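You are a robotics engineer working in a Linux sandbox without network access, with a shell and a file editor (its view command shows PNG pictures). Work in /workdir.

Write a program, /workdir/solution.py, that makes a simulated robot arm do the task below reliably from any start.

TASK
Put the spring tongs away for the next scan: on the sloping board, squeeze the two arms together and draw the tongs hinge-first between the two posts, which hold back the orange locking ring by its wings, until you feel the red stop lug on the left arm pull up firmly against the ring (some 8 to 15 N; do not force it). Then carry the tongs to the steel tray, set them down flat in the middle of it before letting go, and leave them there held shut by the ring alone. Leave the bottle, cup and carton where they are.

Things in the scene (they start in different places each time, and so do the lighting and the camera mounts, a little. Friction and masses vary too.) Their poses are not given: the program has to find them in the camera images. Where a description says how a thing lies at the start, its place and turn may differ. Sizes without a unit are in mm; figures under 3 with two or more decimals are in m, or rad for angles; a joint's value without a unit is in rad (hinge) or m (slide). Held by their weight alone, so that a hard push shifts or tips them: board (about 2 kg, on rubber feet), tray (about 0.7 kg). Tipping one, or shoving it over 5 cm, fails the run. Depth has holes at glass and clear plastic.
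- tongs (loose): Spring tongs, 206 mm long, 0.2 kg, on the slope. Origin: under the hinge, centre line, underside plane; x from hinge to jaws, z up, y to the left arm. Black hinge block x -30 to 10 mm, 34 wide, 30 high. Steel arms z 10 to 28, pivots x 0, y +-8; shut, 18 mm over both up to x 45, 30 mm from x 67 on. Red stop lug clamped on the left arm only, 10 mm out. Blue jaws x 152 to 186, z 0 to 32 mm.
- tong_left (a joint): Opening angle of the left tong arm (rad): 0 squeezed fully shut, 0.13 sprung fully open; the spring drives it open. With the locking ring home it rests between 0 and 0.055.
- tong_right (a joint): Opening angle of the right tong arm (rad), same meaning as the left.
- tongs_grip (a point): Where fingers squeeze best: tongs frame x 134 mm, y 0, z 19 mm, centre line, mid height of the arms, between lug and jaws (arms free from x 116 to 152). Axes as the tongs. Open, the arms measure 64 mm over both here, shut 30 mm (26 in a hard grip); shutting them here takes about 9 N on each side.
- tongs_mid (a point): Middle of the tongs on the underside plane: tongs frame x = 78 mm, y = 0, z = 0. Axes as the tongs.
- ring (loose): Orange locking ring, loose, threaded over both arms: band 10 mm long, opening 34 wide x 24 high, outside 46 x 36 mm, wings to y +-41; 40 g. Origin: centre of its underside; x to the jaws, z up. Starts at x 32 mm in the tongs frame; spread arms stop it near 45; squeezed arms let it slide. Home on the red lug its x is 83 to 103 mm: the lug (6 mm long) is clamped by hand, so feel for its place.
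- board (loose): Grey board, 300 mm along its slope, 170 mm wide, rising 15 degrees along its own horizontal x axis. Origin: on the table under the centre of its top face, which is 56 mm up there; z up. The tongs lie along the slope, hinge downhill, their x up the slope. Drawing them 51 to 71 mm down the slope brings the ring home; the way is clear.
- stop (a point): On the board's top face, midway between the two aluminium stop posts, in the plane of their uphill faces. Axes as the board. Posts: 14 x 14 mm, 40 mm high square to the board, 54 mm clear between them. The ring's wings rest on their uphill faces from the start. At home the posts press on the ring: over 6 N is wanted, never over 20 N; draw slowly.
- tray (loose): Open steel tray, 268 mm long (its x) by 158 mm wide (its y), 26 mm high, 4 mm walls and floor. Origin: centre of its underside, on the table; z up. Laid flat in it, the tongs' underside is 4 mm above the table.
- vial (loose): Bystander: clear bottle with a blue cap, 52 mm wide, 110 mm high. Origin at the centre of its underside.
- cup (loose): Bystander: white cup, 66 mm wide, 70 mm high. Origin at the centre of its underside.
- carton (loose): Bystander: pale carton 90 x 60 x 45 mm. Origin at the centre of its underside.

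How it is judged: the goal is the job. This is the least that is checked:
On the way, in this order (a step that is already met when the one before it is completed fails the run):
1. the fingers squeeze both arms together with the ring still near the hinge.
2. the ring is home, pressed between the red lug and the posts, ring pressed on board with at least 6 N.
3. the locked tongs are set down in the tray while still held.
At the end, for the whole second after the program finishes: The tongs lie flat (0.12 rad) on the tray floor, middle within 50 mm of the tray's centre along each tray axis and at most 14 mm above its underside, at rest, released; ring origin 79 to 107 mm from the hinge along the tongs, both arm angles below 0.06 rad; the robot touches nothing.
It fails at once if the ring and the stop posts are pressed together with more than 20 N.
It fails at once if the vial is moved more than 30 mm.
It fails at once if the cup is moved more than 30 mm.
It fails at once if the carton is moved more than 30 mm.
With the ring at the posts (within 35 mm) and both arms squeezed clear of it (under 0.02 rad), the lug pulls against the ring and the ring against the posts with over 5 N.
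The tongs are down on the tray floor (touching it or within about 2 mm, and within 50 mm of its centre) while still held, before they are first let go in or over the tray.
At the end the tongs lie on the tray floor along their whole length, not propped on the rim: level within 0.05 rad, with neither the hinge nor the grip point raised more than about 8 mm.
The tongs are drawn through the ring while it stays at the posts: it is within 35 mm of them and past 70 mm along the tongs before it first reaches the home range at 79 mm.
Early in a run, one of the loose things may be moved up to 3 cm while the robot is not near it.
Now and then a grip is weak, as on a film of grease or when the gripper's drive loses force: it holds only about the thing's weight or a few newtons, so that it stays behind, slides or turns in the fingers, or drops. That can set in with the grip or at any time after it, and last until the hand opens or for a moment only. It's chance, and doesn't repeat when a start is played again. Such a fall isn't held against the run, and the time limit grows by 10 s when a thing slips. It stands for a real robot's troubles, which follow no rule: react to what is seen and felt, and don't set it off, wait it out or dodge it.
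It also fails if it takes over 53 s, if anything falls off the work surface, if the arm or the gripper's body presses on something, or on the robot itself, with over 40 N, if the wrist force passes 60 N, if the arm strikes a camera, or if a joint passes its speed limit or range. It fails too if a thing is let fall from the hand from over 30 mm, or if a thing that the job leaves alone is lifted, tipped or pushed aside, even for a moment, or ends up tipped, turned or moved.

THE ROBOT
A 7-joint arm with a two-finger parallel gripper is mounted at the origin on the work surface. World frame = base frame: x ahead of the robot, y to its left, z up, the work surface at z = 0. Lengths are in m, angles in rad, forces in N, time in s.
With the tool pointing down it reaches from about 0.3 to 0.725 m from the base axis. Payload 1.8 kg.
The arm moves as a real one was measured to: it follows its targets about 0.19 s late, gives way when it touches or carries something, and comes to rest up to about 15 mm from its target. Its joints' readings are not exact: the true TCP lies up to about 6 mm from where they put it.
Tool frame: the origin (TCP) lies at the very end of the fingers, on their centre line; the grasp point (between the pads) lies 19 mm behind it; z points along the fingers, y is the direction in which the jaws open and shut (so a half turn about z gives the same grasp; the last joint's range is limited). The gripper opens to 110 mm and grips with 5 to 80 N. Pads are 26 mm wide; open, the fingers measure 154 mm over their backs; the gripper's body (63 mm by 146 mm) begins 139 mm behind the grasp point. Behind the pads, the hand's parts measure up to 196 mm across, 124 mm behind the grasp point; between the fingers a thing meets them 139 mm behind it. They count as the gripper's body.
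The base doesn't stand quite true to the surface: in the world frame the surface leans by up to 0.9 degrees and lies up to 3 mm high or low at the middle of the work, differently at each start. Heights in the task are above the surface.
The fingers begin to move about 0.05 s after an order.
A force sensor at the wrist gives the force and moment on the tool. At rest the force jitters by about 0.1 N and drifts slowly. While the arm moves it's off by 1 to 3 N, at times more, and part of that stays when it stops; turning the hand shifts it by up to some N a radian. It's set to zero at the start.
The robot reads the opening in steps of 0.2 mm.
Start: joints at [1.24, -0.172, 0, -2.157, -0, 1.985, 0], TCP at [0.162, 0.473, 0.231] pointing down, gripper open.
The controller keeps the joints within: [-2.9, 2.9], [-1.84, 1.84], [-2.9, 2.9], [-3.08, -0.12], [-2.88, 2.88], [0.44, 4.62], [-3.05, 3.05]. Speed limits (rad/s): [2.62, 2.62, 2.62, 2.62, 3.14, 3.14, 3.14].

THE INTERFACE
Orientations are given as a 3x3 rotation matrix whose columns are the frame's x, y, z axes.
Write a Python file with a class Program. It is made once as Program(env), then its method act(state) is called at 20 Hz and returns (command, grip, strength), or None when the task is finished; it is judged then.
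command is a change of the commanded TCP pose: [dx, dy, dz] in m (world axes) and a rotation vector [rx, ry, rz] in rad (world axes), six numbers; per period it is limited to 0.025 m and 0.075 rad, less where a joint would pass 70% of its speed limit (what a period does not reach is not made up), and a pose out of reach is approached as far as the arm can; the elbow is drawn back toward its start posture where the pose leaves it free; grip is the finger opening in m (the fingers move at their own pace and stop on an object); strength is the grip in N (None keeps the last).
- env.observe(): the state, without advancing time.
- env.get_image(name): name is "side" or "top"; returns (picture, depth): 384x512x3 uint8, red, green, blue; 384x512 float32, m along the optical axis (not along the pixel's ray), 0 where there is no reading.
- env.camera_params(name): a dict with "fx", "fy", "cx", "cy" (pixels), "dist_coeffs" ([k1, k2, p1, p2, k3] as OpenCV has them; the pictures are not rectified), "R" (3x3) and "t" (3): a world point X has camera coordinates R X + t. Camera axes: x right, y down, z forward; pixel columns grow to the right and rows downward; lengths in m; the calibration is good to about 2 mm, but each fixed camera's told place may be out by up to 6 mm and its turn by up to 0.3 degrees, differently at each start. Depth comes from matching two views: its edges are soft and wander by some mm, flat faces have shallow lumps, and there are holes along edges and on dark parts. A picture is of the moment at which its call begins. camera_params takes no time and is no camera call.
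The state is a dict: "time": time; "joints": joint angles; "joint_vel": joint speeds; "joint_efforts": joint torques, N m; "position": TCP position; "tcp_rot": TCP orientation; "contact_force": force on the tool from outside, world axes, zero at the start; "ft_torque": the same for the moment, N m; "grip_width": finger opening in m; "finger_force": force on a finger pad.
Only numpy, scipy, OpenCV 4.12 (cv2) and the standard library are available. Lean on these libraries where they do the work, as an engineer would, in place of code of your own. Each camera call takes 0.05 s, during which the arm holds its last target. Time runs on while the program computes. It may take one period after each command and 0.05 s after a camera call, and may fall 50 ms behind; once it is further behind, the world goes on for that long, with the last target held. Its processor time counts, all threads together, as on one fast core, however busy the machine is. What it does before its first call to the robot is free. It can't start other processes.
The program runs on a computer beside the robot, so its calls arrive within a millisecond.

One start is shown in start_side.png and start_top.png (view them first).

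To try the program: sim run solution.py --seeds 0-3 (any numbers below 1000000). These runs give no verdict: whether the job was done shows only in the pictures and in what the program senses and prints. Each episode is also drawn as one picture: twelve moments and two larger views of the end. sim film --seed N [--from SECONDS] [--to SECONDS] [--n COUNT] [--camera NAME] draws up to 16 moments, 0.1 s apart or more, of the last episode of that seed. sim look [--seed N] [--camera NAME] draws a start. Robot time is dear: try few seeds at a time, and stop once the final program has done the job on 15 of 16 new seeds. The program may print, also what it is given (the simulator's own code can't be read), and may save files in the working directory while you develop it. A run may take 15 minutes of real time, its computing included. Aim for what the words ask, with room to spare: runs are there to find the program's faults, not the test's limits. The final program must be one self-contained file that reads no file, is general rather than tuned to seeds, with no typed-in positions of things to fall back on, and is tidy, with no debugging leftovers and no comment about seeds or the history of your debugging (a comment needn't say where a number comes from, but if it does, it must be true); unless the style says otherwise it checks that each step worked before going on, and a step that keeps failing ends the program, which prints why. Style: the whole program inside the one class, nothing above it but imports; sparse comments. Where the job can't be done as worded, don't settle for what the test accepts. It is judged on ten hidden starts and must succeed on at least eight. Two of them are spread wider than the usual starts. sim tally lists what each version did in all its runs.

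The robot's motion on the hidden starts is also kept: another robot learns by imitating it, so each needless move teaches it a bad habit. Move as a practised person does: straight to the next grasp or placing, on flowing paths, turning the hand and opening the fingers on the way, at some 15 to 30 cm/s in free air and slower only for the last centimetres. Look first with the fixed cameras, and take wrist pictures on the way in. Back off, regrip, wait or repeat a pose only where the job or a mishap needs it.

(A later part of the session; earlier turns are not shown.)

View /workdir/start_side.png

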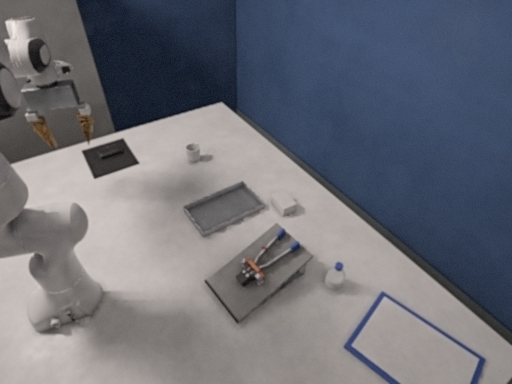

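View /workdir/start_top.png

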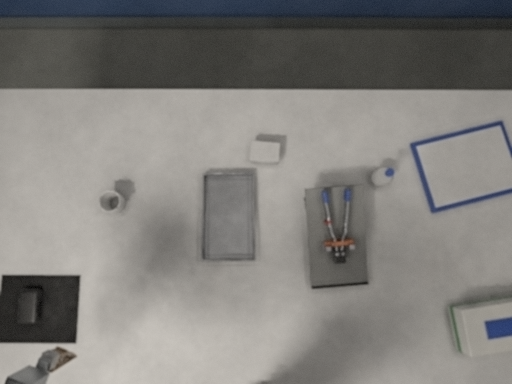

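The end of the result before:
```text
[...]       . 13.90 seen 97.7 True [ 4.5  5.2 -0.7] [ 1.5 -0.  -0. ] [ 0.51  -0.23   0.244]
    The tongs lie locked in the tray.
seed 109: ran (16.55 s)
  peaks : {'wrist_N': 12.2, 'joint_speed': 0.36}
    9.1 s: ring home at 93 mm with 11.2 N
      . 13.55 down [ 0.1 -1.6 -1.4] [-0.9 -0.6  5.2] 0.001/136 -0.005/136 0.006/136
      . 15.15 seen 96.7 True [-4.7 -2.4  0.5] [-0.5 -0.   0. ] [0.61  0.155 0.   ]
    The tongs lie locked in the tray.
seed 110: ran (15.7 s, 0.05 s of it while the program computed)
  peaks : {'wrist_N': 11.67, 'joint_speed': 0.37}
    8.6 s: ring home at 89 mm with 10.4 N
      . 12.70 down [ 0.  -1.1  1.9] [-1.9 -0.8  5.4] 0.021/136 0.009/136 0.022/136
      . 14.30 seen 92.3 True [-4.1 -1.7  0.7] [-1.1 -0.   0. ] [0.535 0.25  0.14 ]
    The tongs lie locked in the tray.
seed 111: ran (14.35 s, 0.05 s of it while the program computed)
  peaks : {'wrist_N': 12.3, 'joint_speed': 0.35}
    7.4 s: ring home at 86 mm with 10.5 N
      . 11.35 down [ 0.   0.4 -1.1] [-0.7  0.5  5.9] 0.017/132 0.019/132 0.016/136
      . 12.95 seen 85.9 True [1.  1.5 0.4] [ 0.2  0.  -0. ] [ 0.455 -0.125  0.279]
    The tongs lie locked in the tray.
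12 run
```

```bash
cd /workdir; sim tally; python3 - <<'E'
import pickle,numpy as np
for s in list(range(2,14))+list(range(100,112)):
    L=pickle.load(open(f'data/run{s}.pkl','rb'))['log'];h=[l for l in L if l['ph'].split('/')[-1] in('draw','carry','touch_down')]
    v=[np.linalg.norm(b['position']-a['position'])/(b['time']-a['time']) for a,b in zip(L,L[1:]) if 'attempt' in a['ph']]
    print(s,'%.1f'%min(l['finger_force'] for l in h[2:]),'%.1f'%(max(l['grip_width'] for l in h[2:])*1e3),'vmax %.2f'%max(v),end=' | ')
E
cat solution.py
```

```text
versions 1-2: 14 runs
version 3, dev.py: 4 runs, on seeds 0-3; peak wrist force 15 N, highest fall 5 mm, largest shift of a thing to be left alone 0 mm
version 4, dev.py: 4 runs, on seeds 2-5; peak wrist force 13 N, highest fall 2 mm, largest shift of a thing to be left alone 0 mm
version 5, dev.py: 8 runs, on seeds 6-13; peak wrist force 13 N, highest fall 2 mm, largest shift of a thing to be left alone 0 mm
version 6, dev.py: 1 runs, on seeds 20; peak wrist force 15 N, highest fall 2 mm, largest shift of a thing to be left alone 0 mm
version 7, dev.py: 1 runs, on seeds 21; peak wrist force 14 N, highest fall 3 mm, largest shift of a thing to be left alone 0 mm
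version 8, dev.py: 1 runs, on seeds 22; peak wrist force 16 N, highest fall 11 mm, largest shift of a thing to be left alone 0 mm
version 9, dev.py: 1 runs, on seeds 21; peak wrist force 12 N, highest fall 2 mm, largest shift of a thing to be left alone 0 mm
version 10, dev.py: 2 runs, on seeds 23-24; peak wrist force 17 N, highest fall 20 mm, largest shift of a thing to be left alone 0 mm
version 11, dev.py: 2 runs, on seeds 25-26; peak wrist force 13 N, highest fall 80 mm, largest shift of a thing to be left alone 0 mm
version 12, dev.py: 2 runs, on seeds 23-24; peak wrist force 13 N, highest fall 4 mm, largest shift of a thing to be left alone 0 mm
version 13, dev.py: 2 runs, on seeds 27-28; peak wrist force 13 N, highest fall 12 mm, largest shift of a thing to be left alone 0 mm
version 14, dev.py: 12 runs, on seeds 100-111; peak wrist force 13 N, highest fall 2 mm, largest shift of a thing to be left alone 0 mm
The program as it stands hasn't run.
2 59.6 22.8 vmax 0.29 | 3 59.9 22.5 vmax 0.30 | 4 59.9 22.8 vmax 0.29 | 5 59.9 22.5 vmax 0.29 | 6 59.7 22.8 vmax 0.29 | 7 59.9 22.8 vmax 0.29 | 8 60.0 22.8 vmax 0.29 | 9 60.0 22.8 vmax 0.29 | 10 60.0 22.8 vmax 0.29 | 11 59.7 22.5 vmax 0.28 | 12 59.8 22.8 vmax 0.29 | 13 59.7 22.8 vmax 0.29 | 100 59.9 22.8 vmax 0.29 | 101 59.8 22.5 vmax 0.30 | 102 60.0 22.8 vmax 0.29 | 103 60.0 22.5 vmax 0.29 | 104 59.9 22.8 vmax 0.29 | 105 60.0 22.8 vmax 0.29 | 106 59.9 22.8 vmax 0.29 | 107 59.9 23.0 vmax 0.29 | 108 59.8 22.8 vmax 0.29 | 109 59.9 22.5 vmax 0.29 | 110 59.5 22.8 vmax 0.30 | 111 60.0 22.8 vmax 0.29 | from types import SimpleNamespace

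import cv2
import numpy as np
from scipy.optimize import least_squares
from scipy.spatial.transform import Rotation


class Program:
    """Locks the spring tongs at the posts and lays them in the tray.

    A pose is (x, y, z, yaw, pitch, roll) of a z-up frame; that of the tongs is the pose the
    fingertips take to grip them. All poses are in the side camera's world: self.offset is where
    that camera sees the hand, less where the joints put it.
    """

    class Mishap(Exception):
        pass

    UP = np.array([0.0, 0.0, 1.0])
    FLIP = np.diag([1.0, -1.0, -1.0])
    LAG, SPEED, TURN_RATE = 0.21, 0.27, 0.8
    GRIP_X, JAWS_X, MID_X, HOME_X = 0.133, 0.168, 0.078, 0.081
    TIP_Z, PADS, TRAVEL_HEIGHT = 0.007, 0.019, 0.14
    SLOPE = np.radians(15)
    SQUEEZE, PULL = 60.0, 11.5
    CELL, GRID_MIN, GRID_SHAPE = 0.005, np.array([0.1, -0.7]), (180, 280)
    ATTEMPTS = 5

    def __init__(self, env):
        self.env = env
        self.cams = {name: self.camera(name) for name in ("top", "side")}
        self.state = env.observe()
        self.offset = np.zeros(6)
        self.base, self.strokes = self.pose(), []
        self.sent, self.sent_at = self.pose(), self.now
        self.trim, self.error, self.soft_axis = np.zeros(6), np.zeros(6), np.zeros(3)
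        self.forces = []
        self.opening, self.strength = self.state["grip_width"], self.SQUEEZE
        self.tongs = self.stop = self.tray = self.left_from = None
        self.holds, self.held_at, self.droop, self.free_force = [], self.GRIP_X, 0.0, np.zeros(3)
        self.touched = self.carrying = self.locked = self.placed = False
        self.steps = self.run()

    def act(self, state):
        self.state = state
        self.forces.append(state["contact_force"])
        try:
            next(self.steps)
        except StopIteration:
            return None
        self.state = self.env.observe()
        return self.servo(), self.opening, self.strength

    # The job

    def run(self):
        try:
            self.survey()
            for _ in range(self.ATTEMPTS):
                try:
                    yield from self.attempt()
                except self.Mishap as why:
                    print(f"{self.now:.1f} s: {why}")
                    yield from self.salvage()
                yield from self.let_go()
                yield from self.find_again()
                if self.put_away():
                    print("The tongs lie locked in the tray.")
                    return
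            raise self.Mishap(f"the tongs are not put away after {self.ATTEMPTS} attempts")
        except self.Mishap as why:
            print(f"Giving up: {why}")

    def attempt(self):
        self.placed = False
        yield from self.grasp()
        if self.at_posts():
            yield from self.draw()
        elif not self.locked or self.tongs.ring_x < self.HOME_X:
            yield from self.return_to_posts()
            yield from self.draw()
        yield from self.carry(self.berth)
        yield from self.touch_down(self.berth())
        self.check_level()
        self.placed = True

    def survey(self):
        for _ in range(3):
            top, side = self.look("top"), self.look("side")
            above, aside = self.find_tongs(top), self.find_tongs(side)
            self.tongs = aside or above
            self.find_tray(top)
            if self.tray is None:
                self.find_tray(side)
            if self.tongs and self.tray is not None:
                break
        else:
            raise self.Mishap("cannot see the tongs and the tray")
        if above and aside:
            shift = (aside.pose - above.pose)[:3]
            top.cam.eye += shift
            top.cam.table[2] += shift[2] - top.cam.table[:2] @ shift[:2]
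            self.tongs.pose[3:] = above.pose[3:]

    def grasp(self):
        def hover():
            return self.shifted(self.tongs.pose, z=max(0.06, self.TRAVEL_HEIGHT - self.tongs.pose[2]))

        self.opening = 0.094
        self.glide(hover())
        yield from self.follow(0.8)
        view = self.look("side")
        self.find_hand(view)
        self.track_tongs(view)
        self.glide(hover(), 0.7)
        yield from self.follow(0.45)
        self.glide(self.tongs.pose, 0.9 + 7 * (hover() - self.tongs.pose)[2])
        yield from self.follow(0.75)
        view = self.look("side")
        self.find_hand(view)
        if not self.touched:
            rings = [blob.point for blob in self.rings(view)]
            if rings and np.linalg.norm(rings - self.tongs.ring_seen, axis=1).min() > 0.012:
                raise self.Mishap("the tongs moved during the approach")
            self.stop = self.shifted(self.tongs.pose, x=self.tongs.ring_x - self.GRIP_X)
        self.glide(self.tongs.pose, 0.6)

        free = self.force(10)
        while self.time_left() > -self.LAG or (self.time_left() > -0.8 and np.linalg.norm(self.error[:3]) > 0.003):
            if (self.force() - free)[2] > 5:
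                height = self.relative(self.pose(), self.tongs.pose)[2]
                self.yield_up()
                if height > 0.008:
                    raise self.Mishap("the fingers landed on something")
                self.glide(self.shifted(self.tongs.pose, z=height + 0.003), 0.3)
                yield from self.follow()
                break
            yield

        self.free_force = self.force(4)
        self.opening, self.strength, self.touched = 0.0, self.SQUEEZE, True
        self.holds, self.held_at, self.droop = [], self.GRIP_X, 0.0
        deadline = self.now + 1.2
        yield
        self.find_tray(self.look("top"))
        while not self.squeezed():
            if self.now > deadline:
                raise self.Mishap(f"the arms did not shut: opening {1000 * self.state['grip_width']:.0f} mm")
            yield

    def draw(self):
        uphill = self.rotation(self.stop)[:, 0]
        self.glide(self.shifted(self.goal(), z=0.001), 0.4)
        self.soft_axis, self.left_from = uphill, None
        idle = self.free_force @ uphill
        sliding, firm, problem, deadline = [idle], 0, None, self.now + 7
        while firm < 5 and not problem:
            threaded = self.held_at - self.relative(self.pose(), self.stop)[0]
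            force = self.force() @ uphill
            if threaded < 0.074:
                sliding.append(np.clip(force, idle - 2.5, idle + 2.5))
            zero = np.median(sliding[-12:])
            speed = np.interp(threaded, [0.06, 0.075], [0.045, 0.03])
            self.base[:3] -= uphill * 0.05 * np.clip(0.008 * (self.PULL - force + zero), -speed, speed)
            firm = firm + 1 if force - zero > self.PULL - 1.5 else 0
            if not self.squeezed():
                problem = "the grip gave way during the draw"
            elif firm and threaded < 0.076:
                problem = "the ring jammed short of the lug"
            elif threaded > 0.116 or self.now > deadline:
                problem = "the lug did not pull up against the ring"
            yield
        deadline = self.now + 0.7
        while self.force() @ uphill - zero > 4 and self.now < deadline:
            self.base[:3] += uphill * 0.003
            yield
        self.anchor()
        if problem:
            raise self.Mishap(problem)
        self.locked = True
        print(f"{self.now:.1f} s: ring home at {1000 * threaded:.0f} mm with {force - zero:.1f} N")

    def carry(self, target):
        """Levels the tongs as they rise, so that the loose ring stays put, and brings them to just over the target."""
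        def over():
            return np.r_[self.shifted(target(), z=0.06)[:2], lifted[2], target()[3], 0, 0]

        self.left_from, self.carrying = self.goal(), True
        lifted = self.left_from.copy()
        lifted[2], lifted[4:] = max(self.table_height(lifted) + self.TRAVEL_HEIGHT, lifted[2] + 0.06), 0
        self.glide(lifted, 0.7 + 4 * (lifted - self.left_from)[2])
        while self.pose()[2] < self.left_from[2] + 0.008 and self.time_left() > 0:
            yield
        self.check_level()
        yield from self.follow(0.4)
        self.glide(over())
        while self.pose()[2] < lifted[2] - 0.015 and self.time_left() > 0:
            self.watch()
            yield
        self.check_level()
        self.left_from = None
        yield from self.follow(0.7)
        view = self.check_level()
        self.find_tray(view)
        self.glide(over(), 0.6)
        yield from self.follow(0.45)
        self.glide(self.shifted(target(), z=0.012) + (0, 0, 0, 0, self.droop, 0), 0.7 + 4 * (over() - target())[2])
        yield from self.follow(0.3)

    def touch_down(self, pose):
        self.glide(self.shifted(self.goal(), z=-0.028), 1.7, ramp=0.3)
        self.free_force, heights = np.median(self.forces[-40:], axis=0), []
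        while self.time_left() > -self.LAG:
            heights.append(self.relative(self.pose(), pose)[2])
            push = (self.force() - self.free_force)[2]
            stalled = len(heights) > 2 and heights[-3] - heights[-1] < 0.0008
            if push > 9 or (push > 3 and stalled and heights[-1] < 0.007):
                self.anchor()
                if heights[-1] > 0.012:
                    raise self.Mishap("the tongs landed on something")
                return
            self.watch()
            yield
        raise self.Mishap("felt nothing under the tongs")

    def return_to_posts(self):
        """Lands the tongs with the hinge between the posts, so that the ring is uphill of them wherever it is."""
        def landing():
            return self.shifted(self.stop, x=self.held_at - 0.006)

        self.locked = False
        yield from self.carry(landing)
        yield from self.touch_down(landing())
        self.carrying = False
        self.yield_up()
        self.glide(self.shifted(self.goal(), z=0.002), 0.3)

    def salvage(self):
        """Lays down tongs that are still in the fingers: where they came from, or else in the tray."""
        carrying, self.carrying = self.carrying, False
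        coast = 0.6 if self.left_from is None else 0.3
        self.base, self.strokes = coast * self.path(self.now) + (1 - coast) * (self.pose() - self.offset), []
        if not carrying or self.dropped():
            return
        if self.left_from is not None:
            self.glide(self.shifted(self.left_from, x=0.005), 1.0)
            yield from self.press_on()
            return
        _, aside, height = self.relative(self.pose(), self.berth())
        if height > 0.08 or abs(aside) > 0.04:
            yield from self.swing_down()
        if not self.dropped():
            self.glide(self.shifted(self.berth(), z=-0.005), 1.2)
            yield from self.press_on()
        down = self.relative(self.pose(), self.berth())[2] < 0.004
        self.placed = self.locked and down and not self.dropped()

    def swing_down(self):
        """Lifts dangling tongs clear, stands their hinge end in the tray and tips them most of the way over."""
        clear = self.goal()
        over_board = abs(self.relative(clear, self.stop)[1]) < 0.13
        clear[2], clear[4:] = self.table_height(clear) + (0.27 if over_board else 0.21), 0
        self.glide(clear, 1.0)
        yield from self.follow(0.1, guarded=False)
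        for _ in range(2):
            held = self.in_hand(self.look("side"))
            if self.dropped():
                return
            droop = held.droop if held else 1.3
            self.held_at = np.clip(held.grip_x, 0.11, 0.16) if held else self.held_at
            above = np.r_[self.swing(droop)[:2], clear[2], self.berth()[3:]]
            if np.linalg.norm(above - self.goal()) > 0.01:
                self.glide(above, ramp=0.5)
                yield from self.follow(0.0, guarded=False)
        self.glide(self.swing(droop), 1.0 + 3 * (above - self.swing(droop))[2])
        yield from self.press_on(0.2)
        self.strength = 25.0
        for angle in np.arange(droop - 0.15, 0.1, -0.15):
            self.glide(self.swing(angle), 0.5)
            yield from self.press_on(0.25)

    def let_go(self):
        self.carrying, self.strength = False, self.SQUEEZE
        self.opening = 0.07 if self.placed else 0.09
        self.yield_up()
        deadline = self.now + 0.6
        while self.state["grip_width"] < 0.04 and self.now < deadline:
            yield
        away = self.goal()
        away[2], away[4:] = min(away[2] + 0.11, 0.27), 0
        self.glide(away, 1.1)
        yield from self.follow(-self.LAG, guarded=False)

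    def find_again(self):
        view = self.look("side")
        self.find_tray(view)
        self.tongs = self.find_tongs(view)
        if not self.tongs:
            bearing = np.arctan2(self.goal()[1], self.goal()[0]) + 0.7
            self.glide(np.r_[0.45 * np.cos(bearing), 0.45 * np.sin(bearing), 0.26, bearing, 0, 0])
< truncated lines 316-403 >
...u = np.maximum([time - start, time - start - span + ramp], 0) / ramp
            run = np.where(u < 1, u ** 3 - u ** 4 / 2, u - 0.5) * ramp
            pose += change * (run[0] - run[1]) / (span - ramp)
        return pose

    def anchor(self):
        """Ends the path where the hand is, keeping whatever pressure it exerts."""
        self.base, self.strokes = self.pose() - self.offset, []
        self.trim, self.error, self.soft_axis = self.sent - self.base, np.zeros(6), np.zeros(3)

    def yield_up(self):
        """Ends the path where the hand is and takes the pressure off."""
        self.anchor()
        self.trim[:3] = np.clip(self.trim[:3], (-0.006, -0.006, -0.002), 0.006)

    def follow(self, left=-LAG, guarded=True):
        while self.time_left() > left:
            if guarded:
                self.watch()
            yield

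    def press_on(self, left=-LAG):
        """Follows the path, giving way upward to whatever lies under the tongs."""
        while self.time_left() > left and not self.dropped():
            self.base[2] += 0.0005 * max(self.force()[2] - 7, 0)
            self.trim[2] = max(self.trim[2], -0.004)
            yield

    def servo(self):
        period = max(self.now - self.sent_at, 0.05)
        error = self.path(self.now - self.LAG) + self.offset - self.pose()
        error[:3] -= self.soft_axis * (self.soft_axis @ error[:3])
        # At speed the error is mostly lag, which the correction would turn into overshoot.
        travel = np.linalg.norm((self.path(self.now) - self.path(self.now - self.LAG))[:3])
        gain = 1 / (1 + (travel / 0.02) ** 2)
        self.trim = np.clip(self.trim + gain * 3.0 * min(period, 0.1) * error, -0.05, 0.05)
        correction = gain * (0.4 * error + 0.05 * (error - self.error) / period)
        step = self.path(self.now + 0.025) + self.trim + correction - self.sent
        step /= max(1, np.linalg.norm(step[:3]) / 0.024, np.linalg.norm(step[3:]) / 0.065)
        turn = Rotation.from_matrix(self.rotation(self.sent + step) @ self.rotation(self.sent).T)
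        self.sent, self.sent_at, self.error = self.sent + step, self.now, error
        return np.r_[step[:3], turn.as_rotvec()]

    # Geometry

    @staticmethod
    def rotation(pose):
        return Rotation.from_euler("ZYX", pose[3:]).as_matrix()

    def shifted(self, pose, x=0.0, z=0.0):
        return np.r_[pose[:3] + self.rotation(pose) @ (x, 0, z), pose[3:]]

    def relative(self, pose, to):
        return (pose - to)[:3] @ self.rotation(to)

    @staticmethod
    def angles(R):
        return Rotation.from_matrix(R).as_euler("ZYX")

    @staticmethod
    def frame(along, up):
        z = up / np.linalg.norm(up)
        y = np.cross(z, along)
        y /= np.linalg.norm(y)
        return np.c_[np.cross(y, z), y, z]

    def heading(self, along):
        return self.frame(along, np.cross(along, np.cross(self.UP, along)))

    @staticmethod
    def fit_plane(points):
        A = np.c_[points[:, :2], np.ones(len(points))]
        keep = np.ones(len(points), bool)
        for tolerance in (0.008, 0.006, 0.005, 0.005, 0.005):
            plane = np.linalg.lstsq(A[keep], points[keep, 2], rcond=None)[0]
            keep = abs(A @ plane - points[:, 2]) < tolerance
        return plane

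    # Seeing

    def camera(self, name):
        p = self.env.camera_params(name)
        K = np.array([[p["fx"], 0, p["cx"]], [0, p["fy"], p["cy"]], [0, 0, 1]])
        xy = cv2.initInverseRectificationMap(K, p["dist_coeffs"], np.eye(3), np.eye(3), (512, 384), cv2.CV_32FC2)[0]
        rays = cv2.transform(xy, p["R"].T)
        return SimpleNamespace(K=K, dist=p["dist_coeffs"], R=p["R"], eye=-p["R"].T @ p["t"], rays=rays, table=None)

    @staticmethod
    def project(cam, points):
        q = (points - cam.eye) @ cam.R.T
        xy = q[..., :2] / q[..., 2:]
        xy *= 1 + cam.dist[0] * (xy ** 2).sum(-1, keepdims=True)
        return xy @ cam.K[:2, :2] + cam.K[:2, 2]

    def look(self, name):
        cam, state = self.cams[name], self.env.observe()
        picture, depth = self.env.get_image(name)
        self.state = self.env.observe()
        points = cv2.transform(cam.rays * depth[..., None], np.c_[np.eye(3), cam.eye])
        work = cv2.inRange(points, (0.18, -0.6, -0.03), (0.92, 0.6, 0.17)) > 0
        if cam.table is None:
            flat = (work & (abs(points[..., 2]) < 0.02))[::4, ::4]
            cam.table = self.fit_plane(points[::4, ::4][flat])
            cam.gain = 150 / np.median(picture[::4, ::4][flat], axis=0)
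        colour = cv2.transform(picture.astype(np.float32), np.array([[1, 0, -1], [1, 1, 1]]) * cam.gain)
        return SimpleNamespace(cam=cam, depth=depth, points=points, work=work, warmth=colour[..., 0],
                               light=colour[..., 1] + 30, tcp=state["position"],
                               hand=state["tcp_rot"] @ self.FLIP, width=state["grip_width"])

    def around(self, view, centre, R, radius):
        """The points seen about a centre, in the frame (centre, R)."""
        u, v = self.project(view.cam, centre).astype(int)
        r = int(1.15 * radius * view.cam.K[0, 0] / ((centre - view.cam.eye) @ view.cam.R[2]))
        window = np.s_[max(v - r, 0):max(v + r, 0), max(u - r, 0):max(u + r, 0)]
        return (view.points[window][view.depth[window] > 0] - centre) @ R

    @staticmethod
    def within(points, low, high):
        return np.all((points > low) & (points < high), axis=-1)

    def blobs(self, view, sign, threshold):
        """Orange (sign 1) or blue (sign -1) patches other than the fingers, largest first."""
        tint = sign * view.warmth
        work = cv2.morphologyEx(view.work.astype(np.uint8), cv2.MORPH_CLOSE, np.ones((3, 3)))
        _, labels, boxes, _ = cv2.connectedComponentsWithStats(work * (tint > threshold * np.maximum(view.light, 240)))
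        found = []
        for label in np.flatnonzero((boxes[:, 4] > 12) & (boxes[:, 4] < 700)):
            u, v, w, h, _ = boxes[label]
            box = np.s_[v:v + h, u:u + w]
            patch = (labels[box] == label) & view.work[box]
            if patch.sum() < 10:
                continue
            peak = np.percentile(tint[box][patch], 90)
            weight = np.clip(tint[box] - 0.35 * peak, 0, 0.4 * peak) * (labels[box] == label)
            ray = np.tensordot(weight, view.cam.rays[box], 2) / weight.sum()
            depth = np.percentile(view.depth[box][patch & (weight > 0)], 30)
            point = view.cam.eye + ray * depth
            area = np.count_nonzero(weight) * (depth / view.cam.K[0, 0]) ** 2
            in_hand = (point - view.tcp - self.offset[:3]) @ view.hand
            if area < 0.004 and not self.within(in_hand, (-0.03, -0.11, -0.01), (0.04, 0.11, 0.2)):
                found.append(SimpleNamespace(ray=ray, point=point, area=area))
        return sorted(found, key=lambda blob: -blob.area)

    def rings(self, view, threshold=0.05):
        return [blob for blob in self.blobs(view, 1, threshold) if blob.area > 5e-4]

    def find_tongs(self, view):
        for threshold in (0.05, 0.075, 0.035):
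            blue = [blob for blob in self.blobs(view, -1, threshold) if blob.area > 3e-4]
            for ring in self.rings(view, threshold):
                near = [blob for blob in blue if 0.05 < np.linalg.norm(blob.point - ring.point) < 0.17]
                for first in near:
                    jaws = [blob for blob in near if np.linalg.norm(blob.point - first.point) < 0.075][:2]
                    tongs = self.fit_tongs(view, ring, jaws)
                    if tongs:
                        return tongs
        return None

    def fit_tongs(self, view, ring, jaws):
        tip = np.mean([jaw.point for jaw in jaws], axis=0)
        R = self.heading(tip + 0.005 * self.UP - ring.point)
        hinge = ring.point
        for _ in range(2):
            centre = tip - 0.18 * R[:, 0]
            local = self.around(view, centre, R, 0.05)
            block = local[self.within(local, (-0.035, -0.035, -0.025), (0.02, 0.035, 0.03))]
            if len(block) < 25:
                break
            level = np.sort(block[:, 2])[-15]
            hinge = centre + R @ block[abs(block[:, 2] - level) < 0.008].mean(axis=0)
            R = self.heading(tip + 0.002 * self.UP - hinge)
        normal, ground = R[:, 2], tip - 0.026 * R[:, 2]

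        # Lying flat, the tongs take their height and tilt from the surface around them.
        centre = ground - 0.09 * R[:, 0]
        local = self.around(view, centre, R, 0.13)
        local = local[self.within(local, (-0.11, -0.07, -0.1), (0.1, 0.07, 0.1))]
        surface = local[abs(local[:, 2]) < 0.01]
        flat = len(surface) > 0.4 * len(local) > 100
        if flat:
            a, b, c = self.fit_plane(surface)
            flat = abs(a) < 0.07 and abs(c) < 0.008
        if flat:
            normal, ground = R @ (-a, -b, 1) / np.linalg.norm((a, b, 1)), centre + c * R[:, 2]
            level = self.frame(R[:, 0], np.r_[-view.cam.table[:2], 1])
            for slope in (0, self.SLOPE):
                ideal = level @ (-np.sin(slope), 0, np.cos(slope))
                if np.linalg.norm(ideal - normal) < 0.08:
                    normal = ideal

        def foot(blob):
            reach = (0.021 + (ground - view.cam.eye) @ normal) / (blob.ray @ normal)
            return view.cam.eye + reach * blob.ray - 0.021 * normal

        tip = np.mean([foot(jaw) for jaw in jaws], axis=0)
        R = self.frame(tip - hinge, normal)
        origin = tip - self.JAWS_X * R[:, 0]
        ring_x, ring_y, _ = (foot(ring) - origin) @ R

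        # The centre line runs through the middles of slices across the depth silhouette.
        centre = origin + self.MID_X * R[:, 0]
        local = self.around(view, centre, R, 0.13) + (self.MID_X, 0, 0)
        local = local[self.within(local, (-0.04, -0.052, 0.013), (0.19, 0.052, 0.042))]
        sight = local - (view.cam.eye - origin) @ R
        x, y, _ = (local + sight * (0.021 - local[:, 2:]) / sight[:, 2:]).T
        slices = [(at, y[abs(x - at) < 0.005]) for at in np.arange(-0.02, 0.175, 0.008) if abs(at - ring_x + 0.006) > 0.028]
        middles = np.array([(at, (ys.min() + ys.max()) / 2) for at, ys in slices if len(ys) > 5])
        if len(middles) < 10 or abs(ring_y) > 0.02:
            return None
        line = least_squares(lambda k: np.polyval(k, middles[:, 0]) - middles[:, 1], (0, 0), loss="cauchy", f_scale=0.002)
        origin, R = origin + line.x[1] * R[:, 1], self.frame(R @ (1, line.x[0], 0), normal)
        pose = self.shifted(np.r_[origin, self.angles(R)], self.GRIP_X, self.TIP_Z)
        return SimpleNamespace(pose=pose, ring_x=ring_x, ring_seen=ring.point, flat=flat)

    def track_tongs(self, view):
        seen = self.find_tongs(view)
        if not seen:
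            return
        change = np.linalg.norm((seen.pose - self.tongs.pose)[:3])
        if change < 0.005:
            self.tongs.pose[:3] = (self.tongs.pose + seen.pose)[:3] / 2
        elif np.linalg.norm(seen.ring_seen - self.tongs.ring_seen) > change / 2:
            self.tongs = seen

    def find_hand(self, view):
        """Fits a box (the gripper's body) and two wedges (its fingers) to update self.offset."""
        middle = np.array([0, 0, 0.125])
        local = self.around(view, view.tcp + view.hand @ middle, view.hand, 0.16) + middle
        body = local[self.within(local, (-0.04, -0.09, 0.168), (0.04, 0.09, 0.245))]
        body = body[(abs(body[:, 1]) > 0.048) | (body[:, 2] < 0.21)]
        fingers = local[self.within(local, (-0.028, -0.1, 0.045), (0.028, 0.1, 0.11))]
        if len(body) < 100 or len(fingers) < 30:
            return
        body, fingers = body[::1 + len(body) // 400], fingers[::1 + len(fingers) // 200]

        def gaps(shift):
            box = np.max(abs(body - shift[1:] - (0, 0, 0.194)) - (0.023, 0.073, 0.036), axis=1)
            x, y, z = (fingers - shift[[0, 2, 3]]).T
            y = abs(y) - view.width / 2
            wedge = np.max([abs(x) - 0.0115, -y, y - 0.004 - 0.35 * z], axis=0)
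            return np.r_[box, wedge, shift[0] - shift[1]]

        guess = (self.offset[:3] @ view.hand)[[0, 0, 1, 2]]
        fit = least_squares(gaps, guess, loss="cauchy", f_scale=0.002, x_scale=0.003, xtol=1e-2, max_nfev=15)
        self.offset[:3] = view.hand @ fit.x[[0, 2, 3]]

    def in_hand(self, view):
        """The angle by which the held tongs droop, and where along them the pads are."""
        pads = view.tcp + self.offset[:3] + self.PADS * view.hand[:, 2]
        x, y, z = self.around(view, pads, view.hand, 0.2).T
        angles = np.arctan2(0.03 - self.PADS - self.TIP_Z - z, -x)
        angles = np.sort(angles[(abs(y) < 0.018) & (abs(np.hypot(x, z) - 0.125) < 0.025) & (angles > -0.5)])
        if len(angles) < 25:
            return None
        droop = np.median(angles[angles < angles[10] + 0.04])
        along, above = -x * np.cos(droop) - z * np.sin(droop), z * np.cos(droop) - x * np.sin(droop)
        top = along[(abs(y) < 0.02) & (abs(above - 0.004) < 0.008)]
        counts, edges = np.histogram(top, np.arange(0.12, 0.193, 0.004))
        return SimpleNamespace(droop=droop, grip_x=edges[1:][counts > 1].max(initial=0.12) - 0.032)

    def find_tray(self, view):
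        """Matches the tray's rim as a ridge in the heights: everywhere at first, later about its last place."""
        table = view.cam.table
        xy = np.moveaxis(np.indices(self.GRID_SHAPE), 0, -1) * self.CELL + self.GRID_MIN
        pixels = self.project(view.cam, np.dstack([xy, xy @ table[:2] + table[2] + 0.02])).astype(np.float32)
        heights = cv2.transform(view.points, np.array([[-table[0], -table[1], 1, -table[2]]])) * (view.depth > 0)
        heights = cv2.remap(heights, pixels, None, cv2.INTER_LINEAR)
        ridge = cv2.morphologyEx(np.clip(heights, 0, 0.05), cv2.MORPH_TOPHAT, np.ones((7, 7)))
        ridge = cv2.GaussianBlur(np.clip(ridge - 0.003, 0, 0.012) * (heights < 0.035), (0, 0), 0.8) / 0.012
        corner, yaws = np.zeros(2, int), np.radians(np.arange(-90, 90, 6))
        if self.tray is not None:
            corner = np.maximum((self.tray[:2] - self.GRID_MIN) / self.CELL - 44, 0).astype(int)
            ridge = ridge[corner[0]:corner[0] + 89, corner[1]:corner[1] + 89]
            yaws = self.tray[2] + np.radians(np.arange(-16, 17, 2))
        best = (0.0, None)
        for yaw in yaws:
            rim = np.zeros((65, 65), np.uint8)
            outline = cv2.boxPoints(((32, 32), (0.154 / self.CELL, 0.264 / self.CELL), -np.degrees(yaw)))
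            cv2.polylines(rim, [np.int32(outline * 16)], True, 255, 1, cv2.LINE_AA, 4)
            _, score, _, (col, row) = cv2.minMaxLoc(cv2.matchTemplate(ridge, np.float32(rim / rim.sum()), cv2.TM_CCORR))
            if score > best[0]:
                best = (score, np.r_[(corner + (row, col) + 32) * self.CELL + self.GRID_MIN, yaw])
        if best[0] > 0.25:
            self.tray = best[1]
```

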